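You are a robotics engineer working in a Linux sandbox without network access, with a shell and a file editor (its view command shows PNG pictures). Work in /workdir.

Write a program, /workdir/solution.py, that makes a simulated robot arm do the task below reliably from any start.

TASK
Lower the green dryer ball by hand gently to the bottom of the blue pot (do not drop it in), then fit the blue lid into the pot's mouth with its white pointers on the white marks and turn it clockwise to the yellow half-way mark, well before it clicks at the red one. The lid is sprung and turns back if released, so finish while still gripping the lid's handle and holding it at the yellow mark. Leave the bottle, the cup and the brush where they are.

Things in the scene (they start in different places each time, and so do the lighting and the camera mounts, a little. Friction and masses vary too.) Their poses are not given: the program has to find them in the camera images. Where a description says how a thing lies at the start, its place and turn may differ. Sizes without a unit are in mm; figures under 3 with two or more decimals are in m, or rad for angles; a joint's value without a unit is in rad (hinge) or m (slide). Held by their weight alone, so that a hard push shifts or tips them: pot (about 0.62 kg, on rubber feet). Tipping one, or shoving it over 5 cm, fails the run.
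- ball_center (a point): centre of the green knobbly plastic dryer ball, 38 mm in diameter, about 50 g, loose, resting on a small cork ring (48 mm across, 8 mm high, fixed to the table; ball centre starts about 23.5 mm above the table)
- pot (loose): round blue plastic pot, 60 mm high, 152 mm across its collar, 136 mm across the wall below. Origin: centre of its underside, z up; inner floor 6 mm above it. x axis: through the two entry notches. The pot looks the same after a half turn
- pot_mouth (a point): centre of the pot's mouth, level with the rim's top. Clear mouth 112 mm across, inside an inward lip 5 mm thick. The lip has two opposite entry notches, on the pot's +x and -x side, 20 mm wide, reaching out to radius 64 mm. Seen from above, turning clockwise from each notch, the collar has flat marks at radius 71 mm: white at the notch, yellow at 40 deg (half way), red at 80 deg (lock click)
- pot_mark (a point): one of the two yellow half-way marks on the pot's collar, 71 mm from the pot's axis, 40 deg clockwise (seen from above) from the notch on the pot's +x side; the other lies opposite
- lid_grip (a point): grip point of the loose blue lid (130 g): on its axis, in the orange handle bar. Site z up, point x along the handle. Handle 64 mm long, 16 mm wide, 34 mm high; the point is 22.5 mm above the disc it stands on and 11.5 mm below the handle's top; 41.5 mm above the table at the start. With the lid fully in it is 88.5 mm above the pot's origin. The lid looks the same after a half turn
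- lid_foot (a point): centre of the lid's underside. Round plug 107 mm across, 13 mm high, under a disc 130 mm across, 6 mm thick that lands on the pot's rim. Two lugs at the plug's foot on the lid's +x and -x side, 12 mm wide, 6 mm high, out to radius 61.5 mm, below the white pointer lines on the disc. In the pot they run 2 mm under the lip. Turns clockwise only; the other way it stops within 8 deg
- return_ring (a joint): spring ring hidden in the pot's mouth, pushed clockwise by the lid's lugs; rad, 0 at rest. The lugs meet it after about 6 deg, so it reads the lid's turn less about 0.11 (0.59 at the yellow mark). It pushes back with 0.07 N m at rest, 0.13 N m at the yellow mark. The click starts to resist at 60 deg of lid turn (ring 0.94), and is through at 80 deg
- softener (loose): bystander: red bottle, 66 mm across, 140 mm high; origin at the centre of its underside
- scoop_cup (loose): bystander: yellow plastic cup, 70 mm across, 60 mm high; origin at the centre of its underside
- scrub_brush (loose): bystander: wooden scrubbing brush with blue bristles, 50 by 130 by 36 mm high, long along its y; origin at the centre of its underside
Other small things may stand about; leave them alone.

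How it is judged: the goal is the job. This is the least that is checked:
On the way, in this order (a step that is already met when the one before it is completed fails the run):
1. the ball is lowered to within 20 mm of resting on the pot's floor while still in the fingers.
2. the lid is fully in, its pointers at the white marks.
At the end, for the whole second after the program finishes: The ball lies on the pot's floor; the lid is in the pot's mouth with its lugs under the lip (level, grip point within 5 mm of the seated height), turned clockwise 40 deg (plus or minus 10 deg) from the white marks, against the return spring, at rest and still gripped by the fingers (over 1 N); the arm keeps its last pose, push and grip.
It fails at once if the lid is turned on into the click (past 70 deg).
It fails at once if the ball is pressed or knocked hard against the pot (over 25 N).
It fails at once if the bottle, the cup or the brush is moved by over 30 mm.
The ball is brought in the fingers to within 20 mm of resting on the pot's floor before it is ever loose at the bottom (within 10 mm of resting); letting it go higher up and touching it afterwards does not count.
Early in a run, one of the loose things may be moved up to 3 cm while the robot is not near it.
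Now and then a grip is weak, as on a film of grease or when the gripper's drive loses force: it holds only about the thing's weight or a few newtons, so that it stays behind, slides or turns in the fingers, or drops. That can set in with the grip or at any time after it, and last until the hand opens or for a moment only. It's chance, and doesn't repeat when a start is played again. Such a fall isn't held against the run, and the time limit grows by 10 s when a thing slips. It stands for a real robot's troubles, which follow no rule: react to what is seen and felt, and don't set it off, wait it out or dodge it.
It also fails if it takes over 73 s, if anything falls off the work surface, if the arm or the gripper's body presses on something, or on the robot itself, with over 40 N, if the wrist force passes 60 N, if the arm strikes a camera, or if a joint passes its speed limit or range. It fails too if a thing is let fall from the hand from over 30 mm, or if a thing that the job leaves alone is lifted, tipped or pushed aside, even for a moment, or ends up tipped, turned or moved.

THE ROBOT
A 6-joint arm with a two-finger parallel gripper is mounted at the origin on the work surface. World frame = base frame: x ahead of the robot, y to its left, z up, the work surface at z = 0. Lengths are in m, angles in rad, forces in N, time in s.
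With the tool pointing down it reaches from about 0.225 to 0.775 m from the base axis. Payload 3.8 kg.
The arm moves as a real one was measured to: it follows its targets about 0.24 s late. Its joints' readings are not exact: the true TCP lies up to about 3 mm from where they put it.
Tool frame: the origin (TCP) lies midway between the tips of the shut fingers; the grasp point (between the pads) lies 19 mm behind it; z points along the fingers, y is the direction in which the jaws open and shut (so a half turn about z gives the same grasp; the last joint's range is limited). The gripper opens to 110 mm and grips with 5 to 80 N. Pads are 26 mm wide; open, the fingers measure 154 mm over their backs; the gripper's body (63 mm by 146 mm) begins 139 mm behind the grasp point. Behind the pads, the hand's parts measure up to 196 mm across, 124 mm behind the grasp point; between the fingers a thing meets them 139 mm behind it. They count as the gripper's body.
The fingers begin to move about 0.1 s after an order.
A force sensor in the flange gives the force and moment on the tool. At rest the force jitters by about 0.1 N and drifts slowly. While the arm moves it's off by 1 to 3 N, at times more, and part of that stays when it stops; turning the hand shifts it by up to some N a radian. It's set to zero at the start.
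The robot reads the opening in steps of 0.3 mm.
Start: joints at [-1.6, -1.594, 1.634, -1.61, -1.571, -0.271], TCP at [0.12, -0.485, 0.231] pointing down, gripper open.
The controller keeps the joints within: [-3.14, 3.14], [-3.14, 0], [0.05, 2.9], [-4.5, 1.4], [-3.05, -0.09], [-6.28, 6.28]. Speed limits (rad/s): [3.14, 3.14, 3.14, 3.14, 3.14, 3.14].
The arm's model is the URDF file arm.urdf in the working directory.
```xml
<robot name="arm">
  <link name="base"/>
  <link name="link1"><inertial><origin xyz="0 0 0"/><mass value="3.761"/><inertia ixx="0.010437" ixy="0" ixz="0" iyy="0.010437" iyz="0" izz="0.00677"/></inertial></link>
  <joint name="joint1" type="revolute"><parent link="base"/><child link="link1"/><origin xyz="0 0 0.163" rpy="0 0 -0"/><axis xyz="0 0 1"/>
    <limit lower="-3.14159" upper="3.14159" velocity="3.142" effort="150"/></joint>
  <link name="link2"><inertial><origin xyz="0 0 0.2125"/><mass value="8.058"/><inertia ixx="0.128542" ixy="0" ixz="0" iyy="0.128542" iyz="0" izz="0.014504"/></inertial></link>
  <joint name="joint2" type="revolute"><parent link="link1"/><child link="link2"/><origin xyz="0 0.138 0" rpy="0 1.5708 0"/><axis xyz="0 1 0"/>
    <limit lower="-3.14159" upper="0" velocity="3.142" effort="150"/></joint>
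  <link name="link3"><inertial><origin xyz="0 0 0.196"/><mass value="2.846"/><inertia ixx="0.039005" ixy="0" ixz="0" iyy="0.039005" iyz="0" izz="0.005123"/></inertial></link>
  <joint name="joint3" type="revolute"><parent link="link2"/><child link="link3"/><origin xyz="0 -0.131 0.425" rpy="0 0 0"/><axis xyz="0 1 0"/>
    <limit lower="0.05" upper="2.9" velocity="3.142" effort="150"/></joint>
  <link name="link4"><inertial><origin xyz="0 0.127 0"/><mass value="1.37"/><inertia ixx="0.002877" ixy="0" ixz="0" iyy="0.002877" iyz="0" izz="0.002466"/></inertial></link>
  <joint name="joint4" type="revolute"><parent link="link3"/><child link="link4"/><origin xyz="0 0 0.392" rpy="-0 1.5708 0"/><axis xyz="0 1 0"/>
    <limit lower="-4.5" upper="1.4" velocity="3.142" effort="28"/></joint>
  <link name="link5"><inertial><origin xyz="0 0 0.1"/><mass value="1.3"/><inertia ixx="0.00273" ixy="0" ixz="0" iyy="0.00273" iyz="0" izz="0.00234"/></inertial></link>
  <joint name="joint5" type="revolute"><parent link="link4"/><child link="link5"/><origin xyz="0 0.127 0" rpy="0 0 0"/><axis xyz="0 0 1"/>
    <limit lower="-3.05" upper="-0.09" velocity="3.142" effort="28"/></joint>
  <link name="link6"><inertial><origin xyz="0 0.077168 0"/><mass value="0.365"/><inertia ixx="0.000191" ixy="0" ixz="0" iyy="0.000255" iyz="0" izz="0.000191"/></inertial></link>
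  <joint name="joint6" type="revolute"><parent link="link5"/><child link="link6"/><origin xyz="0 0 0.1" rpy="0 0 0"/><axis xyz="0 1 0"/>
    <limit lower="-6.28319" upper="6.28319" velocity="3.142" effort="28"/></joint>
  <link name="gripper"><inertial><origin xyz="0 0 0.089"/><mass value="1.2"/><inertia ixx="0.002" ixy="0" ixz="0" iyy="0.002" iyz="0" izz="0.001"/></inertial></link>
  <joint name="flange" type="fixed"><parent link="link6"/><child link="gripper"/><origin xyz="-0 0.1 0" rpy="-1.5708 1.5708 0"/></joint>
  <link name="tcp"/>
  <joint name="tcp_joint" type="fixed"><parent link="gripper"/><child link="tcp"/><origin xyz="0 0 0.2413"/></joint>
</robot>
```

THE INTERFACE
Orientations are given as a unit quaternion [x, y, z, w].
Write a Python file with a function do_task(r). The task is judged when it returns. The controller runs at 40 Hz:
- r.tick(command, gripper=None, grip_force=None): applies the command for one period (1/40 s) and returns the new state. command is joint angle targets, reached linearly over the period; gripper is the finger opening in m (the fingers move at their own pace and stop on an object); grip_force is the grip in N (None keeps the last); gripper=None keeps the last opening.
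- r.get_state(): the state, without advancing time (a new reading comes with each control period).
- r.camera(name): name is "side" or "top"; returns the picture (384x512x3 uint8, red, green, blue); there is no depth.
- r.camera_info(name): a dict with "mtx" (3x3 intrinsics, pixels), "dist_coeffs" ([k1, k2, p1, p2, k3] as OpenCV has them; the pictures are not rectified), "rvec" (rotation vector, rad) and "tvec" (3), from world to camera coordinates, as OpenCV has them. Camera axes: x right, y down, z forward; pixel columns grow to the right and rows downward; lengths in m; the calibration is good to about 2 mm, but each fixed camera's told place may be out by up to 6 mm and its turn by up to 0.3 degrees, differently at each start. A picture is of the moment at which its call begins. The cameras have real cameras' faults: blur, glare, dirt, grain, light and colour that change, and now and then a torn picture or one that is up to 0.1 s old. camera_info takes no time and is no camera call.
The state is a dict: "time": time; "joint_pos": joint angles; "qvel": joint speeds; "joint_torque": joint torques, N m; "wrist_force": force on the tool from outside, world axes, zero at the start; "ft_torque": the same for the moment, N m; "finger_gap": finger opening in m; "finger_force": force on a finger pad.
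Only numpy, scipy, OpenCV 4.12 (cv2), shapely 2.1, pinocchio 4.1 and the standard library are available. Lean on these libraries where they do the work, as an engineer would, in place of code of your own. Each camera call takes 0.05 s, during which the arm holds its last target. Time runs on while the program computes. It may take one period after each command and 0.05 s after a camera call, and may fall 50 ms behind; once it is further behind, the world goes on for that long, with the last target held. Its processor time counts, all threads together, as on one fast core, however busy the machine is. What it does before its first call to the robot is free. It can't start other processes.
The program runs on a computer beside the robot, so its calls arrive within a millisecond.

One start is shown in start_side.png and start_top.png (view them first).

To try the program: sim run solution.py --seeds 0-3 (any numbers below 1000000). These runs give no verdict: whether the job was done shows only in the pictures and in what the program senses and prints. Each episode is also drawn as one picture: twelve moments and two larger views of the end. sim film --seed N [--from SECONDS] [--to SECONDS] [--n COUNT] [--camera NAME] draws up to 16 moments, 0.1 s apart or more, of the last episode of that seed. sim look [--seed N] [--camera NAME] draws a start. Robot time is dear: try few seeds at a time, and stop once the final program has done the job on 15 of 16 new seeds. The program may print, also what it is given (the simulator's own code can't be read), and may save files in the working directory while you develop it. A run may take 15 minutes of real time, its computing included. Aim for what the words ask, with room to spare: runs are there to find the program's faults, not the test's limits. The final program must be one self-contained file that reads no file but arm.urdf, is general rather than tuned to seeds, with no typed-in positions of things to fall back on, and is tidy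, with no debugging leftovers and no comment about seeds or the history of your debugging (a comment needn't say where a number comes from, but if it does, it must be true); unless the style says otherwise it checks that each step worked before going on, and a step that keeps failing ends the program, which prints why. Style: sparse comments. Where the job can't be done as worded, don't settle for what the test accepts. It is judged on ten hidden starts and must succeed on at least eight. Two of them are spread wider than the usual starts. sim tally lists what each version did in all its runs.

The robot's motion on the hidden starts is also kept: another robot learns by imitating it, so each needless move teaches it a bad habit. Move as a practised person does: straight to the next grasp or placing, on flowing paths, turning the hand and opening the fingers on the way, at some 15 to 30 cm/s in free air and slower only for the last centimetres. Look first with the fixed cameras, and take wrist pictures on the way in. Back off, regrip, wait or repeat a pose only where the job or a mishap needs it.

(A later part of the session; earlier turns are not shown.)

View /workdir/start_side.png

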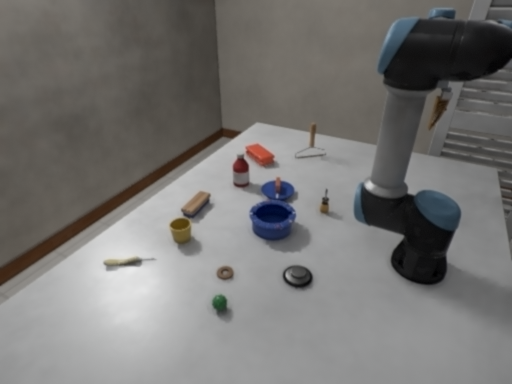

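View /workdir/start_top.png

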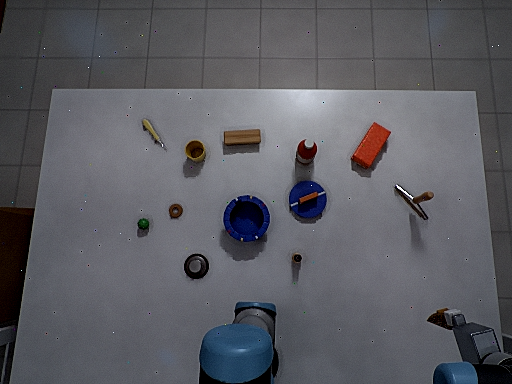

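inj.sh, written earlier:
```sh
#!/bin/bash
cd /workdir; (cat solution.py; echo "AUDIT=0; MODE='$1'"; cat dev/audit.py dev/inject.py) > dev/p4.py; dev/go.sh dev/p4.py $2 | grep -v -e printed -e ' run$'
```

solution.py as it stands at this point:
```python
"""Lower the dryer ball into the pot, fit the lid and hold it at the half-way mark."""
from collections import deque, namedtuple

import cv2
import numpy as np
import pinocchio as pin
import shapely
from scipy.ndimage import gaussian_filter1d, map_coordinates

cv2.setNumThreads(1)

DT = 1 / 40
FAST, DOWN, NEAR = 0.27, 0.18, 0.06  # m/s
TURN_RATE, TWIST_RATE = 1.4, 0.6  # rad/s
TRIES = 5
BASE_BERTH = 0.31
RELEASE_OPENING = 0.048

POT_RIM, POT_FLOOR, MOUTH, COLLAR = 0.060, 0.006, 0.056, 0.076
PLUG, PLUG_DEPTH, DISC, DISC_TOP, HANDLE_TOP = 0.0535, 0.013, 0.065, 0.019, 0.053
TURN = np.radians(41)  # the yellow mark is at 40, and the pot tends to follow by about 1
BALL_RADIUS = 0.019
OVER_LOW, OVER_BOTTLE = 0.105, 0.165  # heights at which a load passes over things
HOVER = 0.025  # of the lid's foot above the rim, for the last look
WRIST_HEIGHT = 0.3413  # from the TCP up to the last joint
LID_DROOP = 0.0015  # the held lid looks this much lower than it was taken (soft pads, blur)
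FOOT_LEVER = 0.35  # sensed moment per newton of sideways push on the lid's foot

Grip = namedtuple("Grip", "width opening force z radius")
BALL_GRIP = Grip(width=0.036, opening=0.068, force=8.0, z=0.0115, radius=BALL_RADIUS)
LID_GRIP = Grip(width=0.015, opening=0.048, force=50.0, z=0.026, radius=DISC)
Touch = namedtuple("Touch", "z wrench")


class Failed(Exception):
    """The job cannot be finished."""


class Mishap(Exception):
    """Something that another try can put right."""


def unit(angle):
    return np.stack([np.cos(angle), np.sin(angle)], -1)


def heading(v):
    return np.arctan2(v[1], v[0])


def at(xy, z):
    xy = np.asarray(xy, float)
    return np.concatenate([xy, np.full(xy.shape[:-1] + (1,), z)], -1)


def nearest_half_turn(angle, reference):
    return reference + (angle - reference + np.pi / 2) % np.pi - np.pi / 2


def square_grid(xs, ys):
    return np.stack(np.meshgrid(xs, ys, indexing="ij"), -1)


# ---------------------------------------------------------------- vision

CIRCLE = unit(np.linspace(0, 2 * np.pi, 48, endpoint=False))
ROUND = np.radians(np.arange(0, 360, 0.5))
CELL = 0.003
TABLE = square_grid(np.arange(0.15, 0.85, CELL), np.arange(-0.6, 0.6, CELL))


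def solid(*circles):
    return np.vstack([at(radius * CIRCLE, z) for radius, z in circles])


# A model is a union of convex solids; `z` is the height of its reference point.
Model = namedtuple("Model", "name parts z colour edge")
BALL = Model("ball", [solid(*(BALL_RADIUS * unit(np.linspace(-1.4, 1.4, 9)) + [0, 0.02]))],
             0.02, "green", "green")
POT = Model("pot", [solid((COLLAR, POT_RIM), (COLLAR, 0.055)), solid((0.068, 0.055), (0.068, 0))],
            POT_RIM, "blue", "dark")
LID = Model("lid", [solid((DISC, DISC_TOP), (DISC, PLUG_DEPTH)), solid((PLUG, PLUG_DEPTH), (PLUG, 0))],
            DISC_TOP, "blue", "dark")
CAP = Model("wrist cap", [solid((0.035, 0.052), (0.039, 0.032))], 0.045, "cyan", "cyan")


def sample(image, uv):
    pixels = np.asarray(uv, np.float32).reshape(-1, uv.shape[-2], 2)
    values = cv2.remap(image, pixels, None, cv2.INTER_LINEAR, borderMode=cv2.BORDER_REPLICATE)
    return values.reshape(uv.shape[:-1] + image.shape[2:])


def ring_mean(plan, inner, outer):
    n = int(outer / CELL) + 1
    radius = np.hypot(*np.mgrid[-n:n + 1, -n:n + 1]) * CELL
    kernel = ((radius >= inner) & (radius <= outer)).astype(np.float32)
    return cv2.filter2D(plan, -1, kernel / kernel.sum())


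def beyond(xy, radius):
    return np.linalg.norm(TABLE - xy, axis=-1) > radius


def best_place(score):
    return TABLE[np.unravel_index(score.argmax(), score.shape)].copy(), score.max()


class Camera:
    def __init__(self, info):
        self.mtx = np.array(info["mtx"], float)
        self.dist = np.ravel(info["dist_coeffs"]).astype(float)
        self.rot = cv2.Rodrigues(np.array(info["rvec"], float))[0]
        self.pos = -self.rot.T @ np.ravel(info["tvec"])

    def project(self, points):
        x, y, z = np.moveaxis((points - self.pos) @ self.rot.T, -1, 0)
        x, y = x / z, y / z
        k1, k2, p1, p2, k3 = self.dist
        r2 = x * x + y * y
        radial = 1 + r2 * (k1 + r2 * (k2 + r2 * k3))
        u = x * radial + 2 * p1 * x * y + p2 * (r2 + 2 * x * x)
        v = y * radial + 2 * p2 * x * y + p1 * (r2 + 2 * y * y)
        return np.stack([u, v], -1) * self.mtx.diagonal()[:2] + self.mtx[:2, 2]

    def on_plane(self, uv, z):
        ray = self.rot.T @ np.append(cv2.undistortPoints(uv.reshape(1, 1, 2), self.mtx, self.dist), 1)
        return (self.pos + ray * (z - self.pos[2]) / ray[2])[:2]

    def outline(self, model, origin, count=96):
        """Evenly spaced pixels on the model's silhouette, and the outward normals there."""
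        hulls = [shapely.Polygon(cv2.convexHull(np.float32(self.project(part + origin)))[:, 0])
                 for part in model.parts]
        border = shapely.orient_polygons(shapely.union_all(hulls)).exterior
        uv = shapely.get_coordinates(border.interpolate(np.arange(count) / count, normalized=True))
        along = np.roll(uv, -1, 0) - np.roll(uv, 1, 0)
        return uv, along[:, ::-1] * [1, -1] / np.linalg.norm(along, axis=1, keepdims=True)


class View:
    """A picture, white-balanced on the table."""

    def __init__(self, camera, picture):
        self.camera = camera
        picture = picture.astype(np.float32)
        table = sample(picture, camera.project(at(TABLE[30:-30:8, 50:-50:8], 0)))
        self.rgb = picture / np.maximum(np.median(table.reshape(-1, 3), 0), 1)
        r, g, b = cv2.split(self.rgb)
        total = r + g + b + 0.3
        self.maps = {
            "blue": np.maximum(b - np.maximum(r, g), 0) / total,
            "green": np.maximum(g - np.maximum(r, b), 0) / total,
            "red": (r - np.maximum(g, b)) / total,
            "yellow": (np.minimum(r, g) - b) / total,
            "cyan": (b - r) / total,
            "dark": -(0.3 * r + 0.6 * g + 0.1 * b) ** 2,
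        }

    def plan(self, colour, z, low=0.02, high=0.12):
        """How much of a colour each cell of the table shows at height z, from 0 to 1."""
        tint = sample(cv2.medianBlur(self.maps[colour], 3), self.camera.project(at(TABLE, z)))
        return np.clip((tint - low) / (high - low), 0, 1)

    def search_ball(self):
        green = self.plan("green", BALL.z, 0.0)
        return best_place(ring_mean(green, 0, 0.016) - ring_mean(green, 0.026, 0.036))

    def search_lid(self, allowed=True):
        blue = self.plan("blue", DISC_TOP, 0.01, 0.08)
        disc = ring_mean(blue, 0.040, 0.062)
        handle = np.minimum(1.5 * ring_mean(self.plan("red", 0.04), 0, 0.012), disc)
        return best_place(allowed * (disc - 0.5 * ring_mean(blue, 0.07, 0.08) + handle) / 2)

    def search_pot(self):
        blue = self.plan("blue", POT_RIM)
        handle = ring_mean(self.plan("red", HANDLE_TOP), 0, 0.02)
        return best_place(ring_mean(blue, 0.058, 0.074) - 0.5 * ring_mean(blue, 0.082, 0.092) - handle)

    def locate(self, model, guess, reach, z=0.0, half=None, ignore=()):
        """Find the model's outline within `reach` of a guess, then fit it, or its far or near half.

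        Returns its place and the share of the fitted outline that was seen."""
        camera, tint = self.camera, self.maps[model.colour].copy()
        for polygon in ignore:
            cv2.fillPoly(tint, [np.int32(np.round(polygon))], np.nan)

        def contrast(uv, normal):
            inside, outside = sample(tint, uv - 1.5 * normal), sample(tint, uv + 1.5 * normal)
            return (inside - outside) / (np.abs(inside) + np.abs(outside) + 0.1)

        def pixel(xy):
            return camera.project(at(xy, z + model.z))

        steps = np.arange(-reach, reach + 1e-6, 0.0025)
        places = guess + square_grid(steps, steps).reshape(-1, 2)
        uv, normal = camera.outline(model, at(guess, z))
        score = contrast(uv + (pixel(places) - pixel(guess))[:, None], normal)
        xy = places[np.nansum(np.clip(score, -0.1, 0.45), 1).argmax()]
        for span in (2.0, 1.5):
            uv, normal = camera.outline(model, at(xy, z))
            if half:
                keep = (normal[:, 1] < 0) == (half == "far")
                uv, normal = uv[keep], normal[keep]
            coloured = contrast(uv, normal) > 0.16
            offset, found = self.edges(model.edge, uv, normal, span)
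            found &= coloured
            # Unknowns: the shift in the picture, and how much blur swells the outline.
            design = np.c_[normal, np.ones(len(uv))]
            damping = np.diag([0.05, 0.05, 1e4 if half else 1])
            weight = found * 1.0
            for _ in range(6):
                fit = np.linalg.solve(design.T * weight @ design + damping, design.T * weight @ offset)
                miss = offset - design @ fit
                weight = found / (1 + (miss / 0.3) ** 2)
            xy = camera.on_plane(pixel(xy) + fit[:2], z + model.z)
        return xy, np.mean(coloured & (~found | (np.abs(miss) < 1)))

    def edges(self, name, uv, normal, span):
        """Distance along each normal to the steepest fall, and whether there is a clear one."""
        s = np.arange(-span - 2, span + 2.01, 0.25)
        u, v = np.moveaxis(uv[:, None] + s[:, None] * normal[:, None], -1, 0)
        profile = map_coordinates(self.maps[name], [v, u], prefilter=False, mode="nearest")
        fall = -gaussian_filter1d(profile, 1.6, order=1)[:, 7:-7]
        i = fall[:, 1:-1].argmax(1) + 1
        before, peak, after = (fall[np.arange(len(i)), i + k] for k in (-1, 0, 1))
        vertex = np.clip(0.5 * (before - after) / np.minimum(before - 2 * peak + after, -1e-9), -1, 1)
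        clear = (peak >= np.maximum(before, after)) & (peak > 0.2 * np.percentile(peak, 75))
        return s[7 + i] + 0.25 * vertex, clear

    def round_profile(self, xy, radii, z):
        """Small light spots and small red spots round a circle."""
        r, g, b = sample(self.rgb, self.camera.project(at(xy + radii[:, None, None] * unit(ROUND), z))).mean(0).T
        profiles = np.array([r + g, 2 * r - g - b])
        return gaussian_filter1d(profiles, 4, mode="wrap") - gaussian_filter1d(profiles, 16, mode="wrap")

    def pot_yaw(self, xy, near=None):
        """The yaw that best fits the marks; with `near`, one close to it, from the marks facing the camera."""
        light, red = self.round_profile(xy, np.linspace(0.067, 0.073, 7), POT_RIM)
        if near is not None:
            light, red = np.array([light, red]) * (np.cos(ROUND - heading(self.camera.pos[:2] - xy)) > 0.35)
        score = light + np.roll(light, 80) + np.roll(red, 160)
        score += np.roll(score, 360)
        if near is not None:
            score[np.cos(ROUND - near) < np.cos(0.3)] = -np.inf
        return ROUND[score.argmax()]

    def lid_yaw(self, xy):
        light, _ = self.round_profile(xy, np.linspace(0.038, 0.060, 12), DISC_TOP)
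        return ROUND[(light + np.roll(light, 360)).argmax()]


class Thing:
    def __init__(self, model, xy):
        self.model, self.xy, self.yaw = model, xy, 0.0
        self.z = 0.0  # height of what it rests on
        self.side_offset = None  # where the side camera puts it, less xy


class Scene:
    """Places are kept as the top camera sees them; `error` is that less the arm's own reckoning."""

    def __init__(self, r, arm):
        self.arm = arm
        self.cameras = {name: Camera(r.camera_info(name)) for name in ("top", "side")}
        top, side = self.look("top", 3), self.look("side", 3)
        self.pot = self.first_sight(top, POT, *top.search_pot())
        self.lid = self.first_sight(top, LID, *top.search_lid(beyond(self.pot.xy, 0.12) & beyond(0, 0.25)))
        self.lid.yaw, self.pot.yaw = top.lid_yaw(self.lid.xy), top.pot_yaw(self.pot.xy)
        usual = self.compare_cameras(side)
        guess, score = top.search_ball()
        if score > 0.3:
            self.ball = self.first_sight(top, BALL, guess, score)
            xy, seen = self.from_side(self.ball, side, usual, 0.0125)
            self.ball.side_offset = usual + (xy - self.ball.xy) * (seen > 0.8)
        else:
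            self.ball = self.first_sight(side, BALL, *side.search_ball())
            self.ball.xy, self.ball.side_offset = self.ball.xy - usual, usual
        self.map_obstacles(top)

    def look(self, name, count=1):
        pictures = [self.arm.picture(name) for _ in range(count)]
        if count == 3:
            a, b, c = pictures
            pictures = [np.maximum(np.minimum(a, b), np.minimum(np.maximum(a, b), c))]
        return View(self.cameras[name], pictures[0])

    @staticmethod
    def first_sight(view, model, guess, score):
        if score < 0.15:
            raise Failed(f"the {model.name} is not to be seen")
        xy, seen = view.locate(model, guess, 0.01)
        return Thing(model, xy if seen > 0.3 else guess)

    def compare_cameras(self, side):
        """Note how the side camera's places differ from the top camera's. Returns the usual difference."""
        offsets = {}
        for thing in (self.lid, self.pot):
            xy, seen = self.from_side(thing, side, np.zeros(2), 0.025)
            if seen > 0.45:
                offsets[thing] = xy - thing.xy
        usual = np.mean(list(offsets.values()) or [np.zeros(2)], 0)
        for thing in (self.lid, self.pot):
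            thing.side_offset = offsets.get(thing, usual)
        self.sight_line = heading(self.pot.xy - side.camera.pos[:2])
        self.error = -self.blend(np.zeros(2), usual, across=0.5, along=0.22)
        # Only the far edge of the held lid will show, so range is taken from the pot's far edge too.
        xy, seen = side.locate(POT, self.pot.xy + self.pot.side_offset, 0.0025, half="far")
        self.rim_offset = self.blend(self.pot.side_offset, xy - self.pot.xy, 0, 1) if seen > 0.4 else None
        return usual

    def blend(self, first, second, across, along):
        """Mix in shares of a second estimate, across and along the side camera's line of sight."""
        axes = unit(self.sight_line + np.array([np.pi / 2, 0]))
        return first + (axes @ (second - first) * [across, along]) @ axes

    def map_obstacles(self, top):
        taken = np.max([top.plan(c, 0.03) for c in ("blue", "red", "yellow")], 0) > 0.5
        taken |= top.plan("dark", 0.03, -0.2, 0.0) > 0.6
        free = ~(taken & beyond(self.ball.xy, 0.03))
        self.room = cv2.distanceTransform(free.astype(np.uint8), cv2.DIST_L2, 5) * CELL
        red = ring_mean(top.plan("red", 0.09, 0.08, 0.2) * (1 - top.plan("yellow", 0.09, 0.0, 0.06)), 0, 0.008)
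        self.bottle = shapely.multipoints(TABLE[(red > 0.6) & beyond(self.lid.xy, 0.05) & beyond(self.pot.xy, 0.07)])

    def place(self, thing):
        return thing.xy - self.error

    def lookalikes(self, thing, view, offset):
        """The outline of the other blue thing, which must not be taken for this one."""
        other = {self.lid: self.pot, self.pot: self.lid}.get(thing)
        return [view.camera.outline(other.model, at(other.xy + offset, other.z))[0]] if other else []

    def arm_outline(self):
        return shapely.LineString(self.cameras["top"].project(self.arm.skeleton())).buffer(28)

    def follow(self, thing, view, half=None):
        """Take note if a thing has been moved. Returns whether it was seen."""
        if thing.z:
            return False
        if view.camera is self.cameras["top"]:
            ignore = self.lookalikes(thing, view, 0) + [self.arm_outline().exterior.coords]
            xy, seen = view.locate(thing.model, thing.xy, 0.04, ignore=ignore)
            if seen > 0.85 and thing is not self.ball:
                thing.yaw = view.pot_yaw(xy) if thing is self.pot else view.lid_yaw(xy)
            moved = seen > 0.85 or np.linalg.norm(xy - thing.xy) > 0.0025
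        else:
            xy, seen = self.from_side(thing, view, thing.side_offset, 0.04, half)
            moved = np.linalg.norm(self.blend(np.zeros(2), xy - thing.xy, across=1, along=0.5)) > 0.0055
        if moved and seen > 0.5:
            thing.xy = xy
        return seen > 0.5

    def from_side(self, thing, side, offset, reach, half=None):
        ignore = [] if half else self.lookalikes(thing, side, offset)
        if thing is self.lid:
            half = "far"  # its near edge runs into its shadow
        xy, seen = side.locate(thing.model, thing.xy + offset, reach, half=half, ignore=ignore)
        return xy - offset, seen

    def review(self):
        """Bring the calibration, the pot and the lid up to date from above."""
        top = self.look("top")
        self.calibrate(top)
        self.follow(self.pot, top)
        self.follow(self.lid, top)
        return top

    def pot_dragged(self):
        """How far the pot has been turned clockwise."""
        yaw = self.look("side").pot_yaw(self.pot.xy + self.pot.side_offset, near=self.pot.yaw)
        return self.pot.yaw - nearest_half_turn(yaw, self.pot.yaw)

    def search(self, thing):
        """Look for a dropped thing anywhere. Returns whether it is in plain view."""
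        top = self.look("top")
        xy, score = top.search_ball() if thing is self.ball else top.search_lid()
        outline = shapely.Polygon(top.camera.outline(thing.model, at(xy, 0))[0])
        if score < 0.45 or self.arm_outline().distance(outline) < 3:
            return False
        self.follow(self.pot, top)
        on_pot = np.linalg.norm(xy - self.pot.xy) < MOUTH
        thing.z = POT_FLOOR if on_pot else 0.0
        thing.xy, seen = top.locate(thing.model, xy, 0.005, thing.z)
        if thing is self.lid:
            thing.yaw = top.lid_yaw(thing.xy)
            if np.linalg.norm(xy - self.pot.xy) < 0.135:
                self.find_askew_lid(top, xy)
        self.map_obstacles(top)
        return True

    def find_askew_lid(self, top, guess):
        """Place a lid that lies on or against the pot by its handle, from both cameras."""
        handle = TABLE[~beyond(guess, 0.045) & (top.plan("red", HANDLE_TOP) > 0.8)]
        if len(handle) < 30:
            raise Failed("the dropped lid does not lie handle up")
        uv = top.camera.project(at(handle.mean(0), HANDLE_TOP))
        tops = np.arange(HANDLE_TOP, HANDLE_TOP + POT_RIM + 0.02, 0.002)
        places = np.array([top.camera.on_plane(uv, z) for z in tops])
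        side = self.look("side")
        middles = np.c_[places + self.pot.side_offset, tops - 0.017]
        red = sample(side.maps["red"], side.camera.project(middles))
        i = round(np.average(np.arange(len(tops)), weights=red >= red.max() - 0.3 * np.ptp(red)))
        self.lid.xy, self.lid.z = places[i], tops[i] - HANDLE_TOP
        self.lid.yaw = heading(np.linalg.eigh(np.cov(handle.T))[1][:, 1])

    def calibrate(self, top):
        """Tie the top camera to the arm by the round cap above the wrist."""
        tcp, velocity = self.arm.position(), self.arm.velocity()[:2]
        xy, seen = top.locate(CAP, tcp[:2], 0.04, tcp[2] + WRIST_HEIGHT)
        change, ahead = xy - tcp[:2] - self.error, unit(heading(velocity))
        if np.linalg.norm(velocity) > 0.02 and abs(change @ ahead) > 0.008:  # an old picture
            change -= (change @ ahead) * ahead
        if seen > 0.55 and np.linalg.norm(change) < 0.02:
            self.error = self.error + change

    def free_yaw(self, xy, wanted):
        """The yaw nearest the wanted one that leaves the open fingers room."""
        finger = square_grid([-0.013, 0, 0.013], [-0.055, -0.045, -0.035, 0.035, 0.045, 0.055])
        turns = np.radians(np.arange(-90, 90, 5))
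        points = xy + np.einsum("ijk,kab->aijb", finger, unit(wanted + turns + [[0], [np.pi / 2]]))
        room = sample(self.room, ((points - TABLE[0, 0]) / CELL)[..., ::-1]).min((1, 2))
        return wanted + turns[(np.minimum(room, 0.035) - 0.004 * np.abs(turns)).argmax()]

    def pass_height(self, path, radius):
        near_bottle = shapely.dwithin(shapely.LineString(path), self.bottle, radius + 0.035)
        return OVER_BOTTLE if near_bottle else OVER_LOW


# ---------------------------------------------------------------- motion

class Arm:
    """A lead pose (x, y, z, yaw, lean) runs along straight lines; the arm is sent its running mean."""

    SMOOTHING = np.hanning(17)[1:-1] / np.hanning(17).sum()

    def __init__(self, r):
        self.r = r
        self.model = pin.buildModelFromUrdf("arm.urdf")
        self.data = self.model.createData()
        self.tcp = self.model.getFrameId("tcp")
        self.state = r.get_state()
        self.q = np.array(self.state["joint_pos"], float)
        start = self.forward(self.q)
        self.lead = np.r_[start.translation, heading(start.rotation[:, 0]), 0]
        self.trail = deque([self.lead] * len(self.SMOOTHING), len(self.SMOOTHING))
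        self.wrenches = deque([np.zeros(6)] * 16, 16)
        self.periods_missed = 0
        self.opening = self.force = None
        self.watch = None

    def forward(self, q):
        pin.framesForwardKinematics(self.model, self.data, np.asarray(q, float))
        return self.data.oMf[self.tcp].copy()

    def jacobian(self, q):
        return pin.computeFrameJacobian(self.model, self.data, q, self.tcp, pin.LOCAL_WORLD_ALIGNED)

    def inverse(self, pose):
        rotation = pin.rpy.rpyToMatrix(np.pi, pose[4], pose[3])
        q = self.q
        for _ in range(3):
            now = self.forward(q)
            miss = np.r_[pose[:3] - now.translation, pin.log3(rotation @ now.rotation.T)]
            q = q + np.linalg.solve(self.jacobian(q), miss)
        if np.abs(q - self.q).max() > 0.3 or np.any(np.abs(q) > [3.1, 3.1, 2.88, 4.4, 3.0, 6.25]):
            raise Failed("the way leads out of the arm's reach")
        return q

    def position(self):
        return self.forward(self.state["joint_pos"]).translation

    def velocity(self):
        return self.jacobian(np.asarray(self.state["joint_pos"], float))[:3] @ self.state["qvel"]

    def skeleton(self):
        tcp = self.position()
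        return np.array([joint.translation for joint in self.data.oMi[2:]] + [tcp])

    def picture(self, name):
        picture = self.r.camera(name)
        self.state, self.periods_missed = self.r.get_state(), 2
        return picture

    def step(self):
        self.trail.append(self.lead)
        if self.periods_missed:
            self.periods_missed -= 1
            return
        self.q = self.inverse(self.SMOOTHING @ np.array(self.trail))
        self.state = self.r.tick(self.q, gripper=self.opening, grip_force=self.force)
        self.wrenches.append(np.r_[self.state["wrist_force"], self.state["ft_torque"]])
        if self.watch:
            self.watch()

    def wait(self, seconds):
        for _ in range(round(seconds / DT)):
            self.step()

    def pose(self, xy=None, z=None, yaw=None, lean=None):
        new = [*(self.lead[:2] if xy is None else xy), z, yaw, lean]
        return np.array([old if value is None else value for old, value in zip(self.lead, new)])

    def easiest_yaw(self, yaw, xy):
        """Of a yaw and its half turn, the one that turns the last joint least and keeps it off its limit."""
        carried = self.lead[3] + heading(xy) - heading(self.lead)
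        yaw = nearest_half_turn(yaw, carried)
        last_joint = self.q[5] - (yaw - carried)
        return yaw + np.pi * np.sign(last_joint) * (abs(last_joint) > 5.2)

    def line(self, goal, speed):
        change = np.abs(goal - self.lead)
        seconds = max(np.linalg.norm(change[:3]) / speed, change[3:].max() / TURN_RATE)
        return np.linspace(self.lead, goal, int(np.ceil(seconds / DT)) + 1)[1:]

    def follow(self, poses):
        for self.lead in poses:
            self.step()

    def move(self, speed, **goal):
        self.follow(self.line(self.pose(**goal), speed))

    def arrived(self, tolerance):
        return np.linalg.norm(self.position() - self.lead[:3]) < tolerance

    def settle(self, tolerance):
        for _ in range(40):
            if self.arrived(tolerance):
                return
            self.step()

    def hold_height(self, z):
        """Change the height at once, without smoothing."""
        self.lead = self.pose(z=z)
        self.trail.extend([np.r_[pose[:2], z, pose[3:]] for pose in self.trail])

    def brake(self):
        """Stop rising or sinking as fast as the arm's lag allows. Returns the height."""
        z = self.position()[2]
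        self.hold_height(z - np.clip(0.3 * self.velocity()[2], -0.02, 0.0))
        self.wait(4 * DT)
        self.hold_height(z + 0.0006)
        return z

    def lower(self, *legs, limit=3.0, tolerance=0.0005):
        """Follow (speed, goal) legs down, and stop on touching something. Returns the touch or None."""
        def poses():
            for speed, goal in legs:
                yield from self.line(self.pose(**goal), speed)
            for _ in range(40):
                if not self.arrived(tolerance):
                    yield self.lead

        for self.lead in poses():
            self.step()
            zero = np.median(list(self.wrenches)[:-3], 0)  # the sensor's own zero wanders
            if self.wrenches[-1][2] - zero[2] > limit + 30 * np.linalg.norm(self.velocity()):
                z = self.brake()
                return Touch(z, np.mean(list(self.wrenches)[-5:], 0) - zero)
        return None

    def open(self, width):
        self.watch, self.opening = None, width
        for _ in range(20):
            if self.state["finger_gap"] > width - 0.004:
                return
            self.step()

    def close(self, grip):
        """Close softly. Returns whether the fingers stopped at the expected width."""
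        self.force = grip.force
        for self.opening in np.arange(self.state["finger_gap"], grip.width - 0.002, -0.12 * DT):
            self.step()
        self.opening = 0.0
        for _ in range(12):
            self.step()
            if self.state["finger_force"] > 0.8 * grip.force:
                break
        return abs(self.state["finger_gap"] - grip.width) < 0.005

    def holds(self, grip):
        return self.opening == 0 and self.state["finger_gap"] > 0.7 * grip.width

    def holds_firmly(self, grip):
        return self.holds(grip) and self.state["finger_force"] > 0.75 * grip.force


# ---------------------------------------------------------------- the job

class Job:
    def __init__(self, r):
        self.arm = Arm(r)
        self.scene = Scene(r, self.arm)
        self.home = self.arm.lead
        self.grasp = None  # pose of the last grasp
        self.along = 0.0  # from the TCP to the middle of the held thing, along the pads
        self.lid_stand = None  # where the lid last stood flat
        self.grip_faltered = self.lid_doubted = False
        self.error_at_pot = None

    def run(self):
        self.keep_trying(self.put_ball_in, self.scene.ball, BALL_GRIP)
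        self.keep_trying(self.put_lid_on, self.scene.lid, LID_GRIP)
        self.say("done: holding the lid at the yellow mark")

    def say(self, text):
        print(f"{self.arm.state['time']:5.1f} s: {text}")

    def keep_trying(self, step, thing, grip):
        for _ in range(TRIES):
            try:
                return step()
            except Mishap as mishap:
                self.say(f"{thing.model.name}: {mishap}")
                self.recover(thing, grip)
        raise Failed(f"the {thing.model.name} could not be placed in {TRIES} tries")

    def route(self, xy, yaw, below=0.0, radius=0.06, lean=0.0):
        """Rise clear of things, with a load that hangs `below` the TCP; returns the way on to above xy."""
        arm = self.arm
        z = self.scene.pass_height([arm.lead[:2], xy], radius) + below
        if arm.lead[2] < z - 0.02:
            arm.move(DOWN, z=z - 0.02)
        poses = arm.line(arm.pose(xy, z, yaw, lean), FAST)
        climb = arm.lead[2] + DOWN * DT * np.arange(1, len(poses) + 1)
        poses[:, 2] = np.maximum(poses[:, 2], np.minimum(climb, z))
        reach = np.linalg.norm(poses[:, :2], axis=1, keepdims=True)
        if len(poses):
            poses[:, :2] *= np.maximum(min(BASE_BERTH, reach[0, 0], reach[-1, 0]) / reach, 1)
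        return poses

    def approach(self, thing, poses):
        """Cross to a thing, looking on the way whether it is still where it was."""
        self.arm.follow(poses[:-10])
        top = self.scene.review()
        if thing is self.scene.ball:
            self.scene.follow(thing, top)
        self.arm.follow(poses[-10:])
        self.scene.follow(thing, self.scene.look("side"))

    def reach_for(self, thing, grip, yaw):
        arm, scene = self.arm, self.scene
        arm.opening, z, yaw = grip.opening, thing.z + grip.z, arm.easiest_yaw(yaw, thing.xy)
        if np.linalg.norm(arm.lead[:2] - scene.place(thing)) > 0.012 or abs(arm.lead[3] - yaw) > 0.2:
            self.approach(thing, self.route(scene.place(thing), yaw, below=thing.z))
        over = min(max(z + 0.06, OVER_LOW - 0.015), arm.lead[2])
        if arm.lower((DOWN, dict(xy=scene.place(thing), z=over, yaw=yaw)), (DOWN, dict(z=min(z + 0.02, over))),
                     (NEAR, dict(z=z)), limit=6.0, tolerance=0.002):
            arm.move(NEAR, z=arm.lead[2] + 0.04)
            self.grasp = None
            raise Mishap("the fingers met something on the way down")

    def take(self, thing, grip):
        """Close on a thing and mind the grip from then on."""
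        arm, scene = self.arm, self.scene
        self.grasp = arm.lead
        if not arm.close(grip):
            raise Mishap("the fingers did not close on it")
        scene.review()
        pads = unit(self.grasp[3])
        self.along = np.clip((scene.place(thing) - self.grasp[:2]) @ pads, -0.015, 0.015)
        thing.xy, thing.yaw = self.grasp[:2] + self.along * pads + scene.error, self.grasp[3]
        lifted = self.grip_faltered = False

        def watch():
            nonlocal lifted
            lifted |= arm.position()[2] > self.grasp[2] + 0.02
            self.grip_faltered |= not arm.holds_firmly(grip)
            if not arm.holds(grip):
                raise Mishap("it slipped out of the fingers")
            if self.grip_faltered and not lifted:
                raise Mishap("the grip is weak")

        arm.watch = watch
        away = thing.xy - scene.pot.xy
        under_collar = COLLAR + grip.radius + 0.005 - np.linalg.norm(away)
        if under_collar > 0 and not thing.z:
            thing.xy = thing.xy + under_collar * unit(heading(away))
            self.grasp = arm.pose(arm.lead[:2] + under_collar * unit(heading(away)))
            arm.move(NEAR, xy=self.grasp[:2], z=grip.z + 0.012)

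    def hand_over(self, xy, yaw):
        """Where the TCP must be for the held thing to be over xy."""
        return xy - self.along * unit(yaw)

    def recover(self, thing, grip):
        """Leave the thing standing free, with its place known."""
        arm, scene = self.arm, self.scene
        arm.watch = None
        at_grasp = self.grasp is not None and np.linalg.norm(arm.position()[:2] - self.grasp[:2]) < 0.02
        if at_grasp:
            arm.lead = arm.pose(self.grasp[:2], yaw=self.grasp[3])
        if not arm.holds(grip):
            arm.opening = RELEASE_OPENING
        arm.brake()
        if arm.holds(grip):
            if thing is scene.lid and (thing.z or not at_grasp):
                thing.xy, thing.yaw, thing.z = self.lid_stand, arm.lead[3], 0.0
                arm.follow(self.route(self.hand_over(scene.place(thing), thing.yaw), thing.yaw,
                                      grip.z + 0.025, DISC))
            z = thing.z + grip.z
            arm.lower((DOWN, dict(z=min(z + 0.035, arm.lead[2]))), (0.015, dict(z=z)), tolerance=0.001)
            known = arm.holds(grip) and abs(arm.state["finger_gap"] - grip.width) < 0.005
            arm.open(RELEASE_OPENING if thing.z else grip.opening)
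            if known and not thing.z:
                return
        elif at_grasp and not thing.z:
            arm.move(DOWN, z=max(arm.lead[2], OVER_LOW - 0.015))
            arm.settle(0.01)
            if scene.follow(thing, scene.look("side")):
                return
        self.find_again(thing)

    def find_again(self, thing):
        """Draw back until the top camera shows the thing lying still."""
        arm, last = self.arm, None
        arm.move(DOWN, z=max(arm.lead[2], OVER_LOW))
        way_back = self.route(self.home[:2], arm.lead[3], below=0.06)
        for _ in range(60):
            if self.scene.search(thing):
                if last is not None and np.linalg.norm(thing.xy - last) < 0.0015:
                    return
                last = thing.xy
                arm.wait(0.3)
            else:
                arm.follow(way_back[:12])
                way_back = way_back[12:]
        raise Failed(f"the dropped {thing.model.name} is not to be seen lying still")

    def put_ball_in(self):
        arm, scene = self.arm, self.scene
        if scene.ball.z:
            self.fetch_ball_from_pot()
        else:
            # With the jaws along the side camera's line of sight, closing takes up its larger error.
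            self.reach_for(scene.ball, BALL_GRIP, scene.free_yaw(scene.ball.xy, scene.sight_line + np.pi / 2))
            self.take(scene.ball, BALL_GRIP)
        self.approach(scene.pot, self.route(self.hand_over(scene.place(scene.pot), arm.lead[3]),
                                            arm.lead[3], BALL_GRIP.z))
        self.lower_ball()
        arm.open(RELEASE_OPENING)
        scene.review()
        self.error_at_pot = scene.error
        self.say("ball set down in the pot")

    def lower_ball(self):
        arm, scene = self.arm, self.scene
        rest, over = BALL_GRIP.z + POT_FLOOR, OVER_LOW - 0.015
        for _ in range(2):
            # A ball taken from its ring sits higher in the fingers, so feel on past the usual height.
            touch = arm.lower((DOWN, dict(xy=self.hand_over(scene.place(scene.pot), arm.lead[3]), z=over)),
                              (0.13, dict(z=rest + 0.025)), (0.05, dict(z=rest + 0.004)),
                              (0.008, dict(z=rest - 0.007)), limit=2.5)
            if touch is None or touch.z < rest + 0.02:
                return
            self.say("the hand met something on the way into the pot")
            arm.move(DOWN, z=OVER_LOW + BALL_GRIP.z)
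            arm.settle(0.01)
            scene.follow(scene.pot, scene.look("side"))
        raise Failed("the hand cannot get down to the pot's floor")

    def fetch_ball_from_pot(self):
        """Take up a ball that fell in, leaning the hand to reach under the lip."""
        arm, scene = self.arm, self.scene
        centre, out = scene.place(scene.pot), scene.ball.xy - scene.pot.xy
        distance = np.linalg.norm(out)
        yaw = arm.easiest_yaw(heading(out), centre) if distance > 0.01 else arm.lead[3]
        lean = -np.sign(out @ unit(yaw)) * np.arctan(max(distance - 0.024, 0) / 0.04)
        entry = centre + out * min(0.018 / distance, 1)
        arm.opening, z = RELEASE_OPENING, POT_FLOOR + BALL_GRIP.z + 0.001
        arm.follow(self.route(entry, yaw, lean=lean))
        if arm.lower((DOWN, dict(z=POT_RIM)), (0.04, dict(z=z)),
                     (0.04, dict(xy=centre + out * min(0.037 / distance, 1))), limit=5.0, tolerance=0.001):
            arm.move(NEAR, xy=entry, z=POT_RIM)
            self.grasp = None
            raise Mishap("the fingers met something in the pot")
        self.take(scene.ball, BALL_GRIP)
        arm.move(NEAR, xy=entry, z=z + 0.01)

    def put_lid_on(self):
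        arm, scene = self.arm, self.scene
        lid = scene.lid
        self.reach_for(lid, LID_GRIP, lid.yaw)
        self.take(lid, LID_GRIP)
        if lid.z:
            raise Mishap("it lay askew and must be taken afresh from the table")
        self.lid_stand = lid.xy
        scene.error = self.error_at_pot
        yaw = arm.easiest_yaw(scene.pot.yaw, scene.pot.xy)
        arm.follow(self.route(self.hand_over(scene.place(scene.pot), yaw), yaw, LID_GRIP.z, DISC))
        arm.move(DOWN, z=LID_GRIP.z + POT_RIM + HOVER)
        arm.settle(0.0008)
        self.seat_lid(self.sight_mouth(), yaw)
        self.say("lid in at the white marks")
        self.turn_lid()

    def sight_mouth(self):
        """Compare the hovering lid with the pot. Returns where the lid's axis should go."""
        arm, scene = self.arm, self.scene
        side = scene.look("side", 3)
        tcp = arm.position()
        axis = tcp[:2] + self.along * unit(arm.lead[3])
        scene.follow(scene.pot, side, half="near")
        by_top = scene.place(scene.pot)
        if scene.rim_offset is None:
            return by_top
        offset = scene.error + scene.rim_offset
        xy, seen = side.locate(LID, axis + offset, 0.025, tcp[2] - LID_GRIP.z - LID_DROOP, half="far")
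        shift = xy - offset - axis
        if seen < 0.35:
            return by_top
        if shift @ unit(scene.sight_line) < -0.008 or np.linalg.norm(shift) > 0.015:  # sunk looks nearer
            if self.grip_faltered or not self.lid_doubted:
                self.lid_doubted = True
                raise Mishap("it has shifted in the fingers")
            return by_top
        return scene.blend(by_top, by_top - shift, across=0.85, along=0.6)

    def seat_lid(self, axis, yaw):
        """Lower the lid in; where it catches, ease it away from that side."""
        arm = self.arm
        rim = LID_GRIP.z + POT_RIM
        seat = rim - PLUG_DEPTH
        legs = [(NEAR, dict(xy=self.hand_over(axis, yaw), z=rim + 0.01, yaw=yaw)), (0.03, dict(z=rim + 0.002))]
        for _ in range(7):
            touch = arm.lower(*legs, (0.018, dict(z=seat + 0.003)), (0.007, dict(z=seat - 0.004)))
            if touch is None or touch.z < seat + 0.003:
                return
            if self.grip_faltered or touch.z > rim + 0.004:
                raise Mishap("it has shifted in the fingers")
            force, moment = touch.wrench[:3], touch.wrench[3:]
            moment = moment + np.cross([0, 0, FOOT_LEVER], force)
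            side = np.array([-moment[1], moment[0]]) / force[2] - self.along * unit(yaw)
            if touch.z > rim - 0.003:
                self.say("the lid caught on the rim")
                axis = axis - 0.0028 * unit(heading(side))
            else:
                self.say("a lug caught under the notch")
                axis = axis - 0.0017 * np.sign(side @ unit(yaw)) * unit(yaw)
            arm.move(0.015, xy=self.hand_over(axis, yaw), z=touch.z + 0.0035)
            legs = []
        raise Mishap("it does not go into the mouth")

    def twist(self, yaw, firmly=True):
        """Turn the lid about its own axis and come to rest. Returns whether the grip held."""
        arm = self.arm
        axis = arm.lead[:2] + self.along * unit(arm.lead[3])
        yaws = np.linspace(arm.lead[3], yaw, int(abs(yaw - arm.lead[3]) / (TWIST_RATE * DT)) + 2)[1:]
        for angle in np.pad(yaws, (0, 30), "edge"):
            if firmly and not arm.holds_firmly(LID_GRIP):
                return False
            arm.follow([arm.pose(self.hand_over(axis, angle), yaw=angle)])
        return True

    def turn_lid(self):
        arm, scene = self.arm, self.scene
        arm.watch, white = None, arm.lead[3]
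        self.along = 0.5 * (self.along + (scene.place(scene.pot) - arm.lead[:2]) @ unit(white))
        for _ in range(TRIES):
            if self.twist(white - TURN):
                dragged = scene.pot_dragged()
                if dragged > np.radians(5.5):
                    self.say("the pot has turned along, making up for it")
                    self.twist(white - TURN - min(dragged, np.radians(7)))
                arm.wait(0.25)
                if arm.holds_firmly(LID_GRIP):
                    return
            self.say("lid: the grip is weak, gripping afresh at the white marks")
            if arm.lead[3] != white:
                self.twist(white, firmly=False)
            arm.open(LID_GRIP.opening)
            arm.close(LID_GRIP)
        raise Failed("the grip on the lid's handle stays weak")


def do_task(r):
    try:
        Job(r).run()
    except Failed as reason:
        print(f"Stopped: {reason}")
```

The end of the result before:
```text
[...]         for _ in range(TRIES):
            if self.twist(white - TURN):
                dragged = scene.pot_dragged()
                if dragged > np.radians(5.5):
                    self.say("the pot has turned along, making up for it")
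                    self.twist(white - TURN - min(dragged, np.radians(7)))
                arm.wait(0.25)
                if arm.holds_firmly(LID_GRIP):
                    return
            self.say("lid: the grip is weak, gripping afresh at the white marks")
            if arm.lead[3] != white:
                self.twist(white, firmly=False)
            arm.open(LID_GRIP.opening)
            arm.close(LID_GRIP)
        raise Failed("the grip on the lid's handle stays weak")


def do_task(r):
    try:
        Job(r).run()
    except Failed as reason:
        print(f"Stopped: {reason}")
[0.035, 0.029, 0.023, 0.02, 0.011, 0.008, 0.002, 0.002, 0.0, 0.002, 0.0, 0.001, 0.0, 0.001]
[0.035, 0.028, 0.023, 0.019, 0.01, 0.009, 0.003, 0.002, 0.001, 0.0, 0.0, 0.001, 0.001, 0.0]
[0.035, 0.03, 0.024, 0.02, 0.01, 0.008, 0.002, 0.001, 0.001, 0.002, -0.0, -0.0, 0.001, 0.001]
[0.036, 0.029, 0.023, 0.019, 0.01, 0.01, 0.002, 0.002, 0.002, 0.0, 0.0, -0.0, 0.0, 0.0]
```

```bash
cd /workdir; python3 - <<'E'
exec(open('dev/ed.py').read())
rep("# the held lid looks this much lower than it was taken (soft pads, blur)","# measured: the held lid looks this much lower than the arm puts it")
rep("# sensed moment per newton","# measured: sensed moment per newton")
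rep("BASE_BERTH = 0.31","BASE_BERTH = 0.31  # paths keep this far from the base's axis")
between("    def look(","    @staticmethod",'''    def look(self, name, steady=False):
        """One picture or, if `steady`, the median of three."""
        picture = self.arm.picture(name)
        if steady:
            a, b = self.arm.picture(name), self.arm.picture(name)
            picture = np.clip(picture, np.minimum(a, b), np.maximum(a, b))
        return View(self.cameras[name], picture)

''')
rep('self.look("top", 3), self.look("side", 3)','self.look("top", steady=True), self.look("side", steady=True)')
rep('scene.look("side", 3)','scene.look("side", steady=True)')
rep('''        if np.abs(q - self.q).max() > 0.3 or np.any(np.abs(q) > [3.1, 3.1, 2.88, 4.4, 3.0, 6.25]):''',
'''        spare = np.minimum(q - self.model.lowerPositionLimit, self.model.upperPositionLimit - q)
        if spare.min() < 0.03 or np.abs(q - self.q).max() > 0.3:''')
rep('''    def step(self):
        self.trail.append(self.lead)
        if self.periods_missed:
''','''    def step(self, lead=None):
        if lead is not None:
            self.lead = lead
        self.trail.append(self.lead)
        if self.periods_missed:  # they passed while a picture was taken
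''')
rep('''        for self.lead in poses:
            self.step()''','''        for pose in poses:
            self.step(pose)''')
rep('''        for self.lead in poses():
            self.step()''','''        for pose in poses():
            self.step(pose)''')
rep('''        for self.opening in np.arange(self.state["finger_gap"], grip.width - 0.002, -0.12 * DT):
''','''        for width in np.arange(self.state["finger_gap"], grip.width - 0.002, -0.12 * DT):
            self.opening = width
''')
rep("arm.follow([arm.pose(self.hand_over(axis, angle), yaw=angle)])","arm.step(arm.pose(self.hand_over(axis, angle), yaw=angle))")
rep("self.route(self.hand_over(scene.place(scene.pot), yaw), yaw, LID_GRIP.z, DISC)","self.route(self.hand_over(scene.place(scene.pot), yaw), yaw, LID_GRIP.z, LID_GRIP.radius)")
rep("grip.z + 0.025, DISC))","grip.z + 0.025, grip.radius))")
rep('''        self.bottle = shapely.multipoints(TABLE[(red > 0.6) & beyond(self.lid.xy, 0.05) & beyond(self.pot.xy, 0.07)])''',
'''        red *= beyond(self.lid.xy, 0.05) & beyond(self.pot.xy, 0.07)
        self.bottle = shapely.multipoints(TABLE[red > 0.6])''')
rep('''        r, g, b = sample(self.rgb, self.camera.project(at(xy + radii[:, None, None] * unit(ROUND), z))).mean(0).T
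''','''        points = at(xy + radii[:, None, None] * unit(ROUND), z)
        r, g, b = sample(self.rgb, self.camera.project(points)).mean(0).T
''')
rep("np.roll(light, 80) + np.roll(red, 160)\n","np.roll(light, 80) + np.roll(red, 160)  # in half degrees\n")
save()
E
sed -n '/def arm_outline/,/def close/p' solution.py; awk 'length>115' solution.py; python3 -c "
import shapely,numpy as np; print(shapely.dwithin(shapely.LineString([[0,0],[1,1]]),shapely.multipoints(np.zeros((0,2))),.1))"; dev/inj.sh lid_edge 40; dev/inj.sh lid_edge 45
```

```text
    def arm_outline(self):
        return shapely.LineString(self.cameras["top"].project(self.arm.skeleton())).buffer(28)

    def follow(self, thing, view, half=None):
        """Take note if a thing has been moved. Returns whether it was seen."""
        if thing.z:
            return False
        if view.camera is self.cameras["top"]:
            ignore = self.lookalikes(thing, view, 0) + [self.arm_outline().exterior.coords]
            xy, seen = view.locate(thing.model, thing.xy, 0.04, ignore=ignore)
            if seen > 0.85 and thing is not self.ball:
                thing.yaw = view.pot_yaw(xy) if thing is self.pot else view.lid_yaw(xy)
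            moved = seen > 0.85 or np.linalg.norm(xy - thing.xy) > 0.0025
        else:
            xy, seen = self.from_side(thing, view, thing.side_offset, 0.04, half)
            moved = np.linalg.norm(self.blend(np.zeros(2), xy - thing.xy, across=1, along=0.5)) > 0.0055
        if moved and seen > 0.5:
            thing.xy = xy
        return seen > 0.5

    def from_side(self, thing, side, offset, reach, half=None):
        ignore = [] if half else self.lookalikes(thing, side, offset)
        if thing is self.lid:
            half = "far"  # its near edge runs into its shadow
        xy, seen = side.locate(thing.model, thing.xy + offset, reach, half=half, ignore=ignore)
        return xy - offset, seen

    def review(self):
        """Bring the calibration, the pot and the lid up to date from above."""
        top = self.look("top")
        self.calibrate(top)
        self.follow(self.pot, top)
        self.follow(self.lid, top)
        return top

    def pot_dragged(self):
        """How far the pot has been turned clockwise."""
        yaw = self.look("side").pot_yaw(self.pot.xy + self.pot.side_offset, near=self.pot.yaw)
        return self.pot.yaw - nearest_half_turn(yaw, self.pot.yaw)

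    def search(self, thing):
        """Look for a dropped thing anywhere. Returns whether it is in plain view."""
        top = self.look("top")
        xy, score = top.search_ball() if thing is self.ball else top.search_lid()
        outline = shapely.Polygon(top.camera.outline(thing.model, at(xy, 0))[0])
        if score < 0.45 or self.arm_outline().distance(outline) < 3:
            return False
        self.follow(self.pot, top)
        on_pot = np.linalg.norm(xy - self.pot.xy) < MOUTH
        thing.z = POT_FLOOR if on_pot else 0.0
        thing.xy, seen = top.locate(thing.model, xy, 0.005, thing.z)
        if thing is self.lid:
            thing.yaw = top.lid_yaw(thing.xy)
            if np.linalg.norm(xy - self.pot.xy) < 0.135:
                self.find_askew_lid(top, xy)
        self.map_obstacles(top)
        return True

    def find_askew_lid(self, top, guess):
        """Place a lid that lies on or against the pot by its handle, from both cameras."""
        handle = TABLE[~beyond(guess, 0.045) & (top.plan("red", HANDLE_TOP) > 0.8)]
        if len(handle) < 30:
            raise Failed("the dropped lid does not lie handle up")
        uv = top.camera.project(at(handle.mean(0), HANDLE_TOP))
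        tops = np.arange(HANDLE_TOP, HANDLE_TOP + POT_RIM + 0.02, 0.002)
        places = np.array([top.camera.on_plane(uv, z) for z in tops])
        side = self.look("side")
        middles = np.c_[places + self.pot.side_offset, tops - 0.017]
        red = sample(side.maps["red"], side.camera.project(middles))
        i = round(np.average(np.arange(len(tops)), weights=red >= red.max() - 0.3 * np.ptp(red)))
        self.lid.xy, self.lid.z = places[i], tops[i] - HANDLE_TOP
        self.lid.yaw = heading(np.linalg.eigh(np.cov(handle.T))[1][:, 1])

    def calibrate(self, top):
        """Tie the top camera to the arm by the round cap above the wrist."""
        tcp, velocity = self.arm.position(), self.arm.velocity()[:2]
        xy, seen = top.locate(CAP, tcp[:2], 0.04, tcp[2] + WRIST_HEIGHT)
        change, ahead = xy - tcp[:2] - self.error, unit(heading(velocity))
        if np.linalg.norm(velocity) > 0.02 and abs(change @ ahead) > 0.008:  # an old picture
            change -= (change @ ahead) * ahead
        if seen > 0.55 and np.linalg.norm(change) < 0.02:
            self.error = self.error + change

    def free_yaw(self, xy, wanted):
        """The yaw nearest the wanted one that leaves the open fingers room."""
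        finger = square_grid([-0.013, 0, 0.013], [-0.055, -0.045, -0.035, 0.035, 0.045, 0.055])
        turns = np.radians(np.arange(-90, 90, 5))
        points = xy + np.einsum("ijk,kab->aijb", finger, unit(wanted + turns + [[0], [np.pi / 2]]))
        room = sample(self.room, ((points - TABLE[0, 0]) / CELL)[..., ::-1]).min((1, 2))
        return wanted + turns[(np.minimum(room, 0.035) - 0.004 * np.abs(turns)).argmax()]

    def pass_height(self, path, radius):
        near_bottle = shapely.dwithin(shapely.LineString(path), self.bottle, radius + 0.035)
        return OVER_BOTTLE if near_bottle else OVER_LOW


# ---------------------------------------------------------------- motion

class Arm:
    """A lead pose (x, y, z, yaw, lean) runs along straight lines; the arm is sent its running mean."""

    SMOOTHING = np.hanning(17)[1:-1] / np.hanning(17).sum()

    def __init__(self, r):
        self.r = r
        self.model = pin.buildModelFromUrdf("arm.urdf")
        self.data = self.model.createData()
        self.tcp = self.model.getFrameId("tcp")
        self.state = r.get_state()
        self.q = np.array(self.state["joint_pos"], float)
        start = self.forward(self.q)
        self.lead = np.r_[start.translation, heading(start.rotation[:, 0]), 0]
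        self.trail = deque([self.lead] * len(self.SMOOTHING), len(self.SMOOTHING))
        self.wrenches = deque([np.zeros(6)] * 16, 16)
        self.periods_missed = 0
        self.opening = self.force = None
        self.watch = None

    def forward(self, q):
        pin.framesForwardKinematics(self.model, self.data, np.asarray(q, float))
        return self.data.oMf[self.tcp].copy()

    def jacobian(self, q):
        return pin.computeFrameJacobian(self.model, self.data, q, self.tcp, pin.LOCAL_WORLD_ALIGNED)

    def inverse(self, pose):
        rotation = pin.rpy.rpyToMatrix(np.pi, pose[4], pose[3])
        q = self.q
        for _ in range(3):
            now = self.forward(q)
            miss = np.r_[pose[:3] - now.translation, pin.log3(rotation @ now.rotation.T)]
            q = q + np.linalg.solve(self.jacobian(q), miss)
        spare = np.minimum(q - self.model.lowerPositionLimit, self.model.upperPositionLimit - q)
        if spare.min() < 0.03 or np.abs(q - self.q).max() > 0.3:
            raise Failed("the way leads out of the arm's reach")
        return q

    def position(self):
        return self.forward(self.state["joint_pos"]).translation

    def velocity(self):
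        return self.jacobian(np.asarray(self.state["joint_pos"], float))[:3] @ self.state["qvel"]

    def skeleton(self):
        tcp = self.position()
        return np.array([joint.translation for joint in self.data.oMi[2:]] + [tcp])

    def picture(self, name):
        picture = self.r.camera(name)
        self.state, self.periods_missed = self.r.get_state(), 2
        return picture

    def step(self, lead=None):
        if lead is not None:
            self.lead = lead
        self.trail.append(self.lead)
        if self.periods_missed:  # they passed while a picture was taken
            self.periods_missed -= 1
            return
        self.q = self.inverse(self.SMOOTHING @ np.array(self.trail))
        self.state = self.r.tick(self.q, gripper=self.opening, grip_force=self.force)
        self.wrenches.append(np.r_[self.state["wrist_force"], self.state["ft_torque"]])
        if self.watch:
            self.watch()

    def wait(self, seconds):
        for _ in range(round(seconds / DT)):
            self.step()

    def pose(self, xy=None, z=None, yaw=None, lean=None):
        new = [*(self.lead[:2] if xy is None else xy), z, yaw, lean]
        return np.array([old if value is None else value for old, value in zip(self.lead, new)])

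    def easiest_yaw(self, yaw, xy):
        """Of a yaw and its half turn, the one that turns the last joint least and keeps it off its limit."""
        carried = self.lead[3] + heading(xy) - heading(self.lead)
        yaw = nearest_half_turn(yaw, carried)
        last_joint = self.q[5] - (yaw - carried)
        return yaw + np.pi * np.sign(last_joint) * (abs(last_joint) > 5.2)

    def line(self, goal, speed):
        change = np.abs(goal - self.lead)
        seconds = max(np.linalg.norm(change[:3]) / speed, change[3:].max() / TURN_RATE)
        return np.linspace(self.lead, goal, int(np.ceil(seconds / DT)) + 1)[1:]

    def follow(self, poses):
        for pose in poses:
            self.step(pose)

    def move(self, speed, **goal):
        self.follow(self.line(self.pose(**goal), speed))

    def arrived(self, tolerance):
        return np.linalg.norm(self.position() - self.lead[:3]) < tolerance

    def settle(self, tolerance):
        for _ in range(40):
            if self.arrived(tolerance):
                return
            self.step()

    def hold_height(self, z):
        """Change the height at once, without smoothing."""
        self.lead = self.pose(z=z)
        self.trail.extend([np.r_[pose[:2], z, pose[3:]] for pose in self.trail])

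    def brake(self):
        """Stop rising or sinking as fast as the arm's lag allows. Returns the height."""
        z = self.position()[2]
        self.hold_height(z - np.clip(0.3 * self.velocity()[2], -0.02, 0.0))
        self.wait(4 * DT)
        self.hold_height(z + 0.0006)
        return z

    def lower(self, *legs, limit=3.0, tolerance=0.0005):
        """Follow (speed, goal) legs down, and stop on touching something. Returns the touch or None."""
        def poses():
            for speed, goal in legs:
                yield from self.line(self.pose(**goal), speed)
            for _ in range(40):
                if not self.arrived(tolerance):
                    yield self.lead

        for pose in poses():
            self.step(pose)
            zero = np.median(list(self.wrenches)[:-3], 0)  # the sensor's own zero wanders
            if self.wrenches[-1][2] - zero[2] > limit + 30 * np.linalg.norm(self.velocity()):
                z = self.brake()
                return Touch(z, np.mean(list(self.wrenches)[-5:], 0) - zero)
        return None

    def open(self, width):
        self.watch, self.opening = None, width
        for _ in range(20):
            if self.state["finger_gap"] > width - 0.004:
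                return
            self.step()

    def close(self, grip):
seed 40: ran (33.73 s, 0.28 s of it while the program computed)
  peaks (forces smoothed over 0.04 s; joint_speed as a share of its limit): {'wrist_N': 7.34, 'joint_speed': 0.31}
      1.9 moved lid top [-22.1   8.6]
      ball along 0.9
      7.4 s: ball set down in the pot
      lid along -3.3
      INJECT lid_edge 13.1833
     13.5 s: lid: it slipped out of the fingers
      lid along 0.1
     18.7 s: lid: it lay askew and must be taken afresh from the table
      lid along -3.3
     29.8 s: lid in at the white marks
     32.0 s: done: holding the lid at the yellow mark
seed 40 drawn, picture: /workdir/pics/film_72_40.png
seed 45: ran (31.62 s, 0.23 s of it while the program computed)
  peaks (forces smoothed over 0.04 s; joint_speed as a share of its limit): {'wrist_N': 17.59, 'joint_speed': 0.27}
      3.4 moved lid top [ -5.7 -27.9]
      ball along 2.0
      7.0 s: ball set down in the pot
      lid along -0.2
      INJECT lid_edge 12.3
     12.6 s: lid: it slipped out of the fingers
      lid along 0.3
     16.9 s: lid: it lay askew and must be taken afresh from the table
      22.9 moved pot top [ 1.6 -3. ]
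      lid along -2.8
     27.7 s: lid in at the white marks
     29.9 s: done: holding the lid at the yellow mark
seed 45 drawn, picture: /workdir/pics/film_73_45.png
Traceback (most recent call last):
  File "<string>", line 2, in <module>
    import shapely,numpy as np; print(shapely.dwithin(shapely.LineString([[0,0],[1,1]]),shapely.multipoints(np.zeros((0,2))),.1))
    ^^^^^^^^^^^^^^^^^^^^^^^^^^
ImportError: libstdc++.so.6: cannot open shared object file: No such file or directory
```

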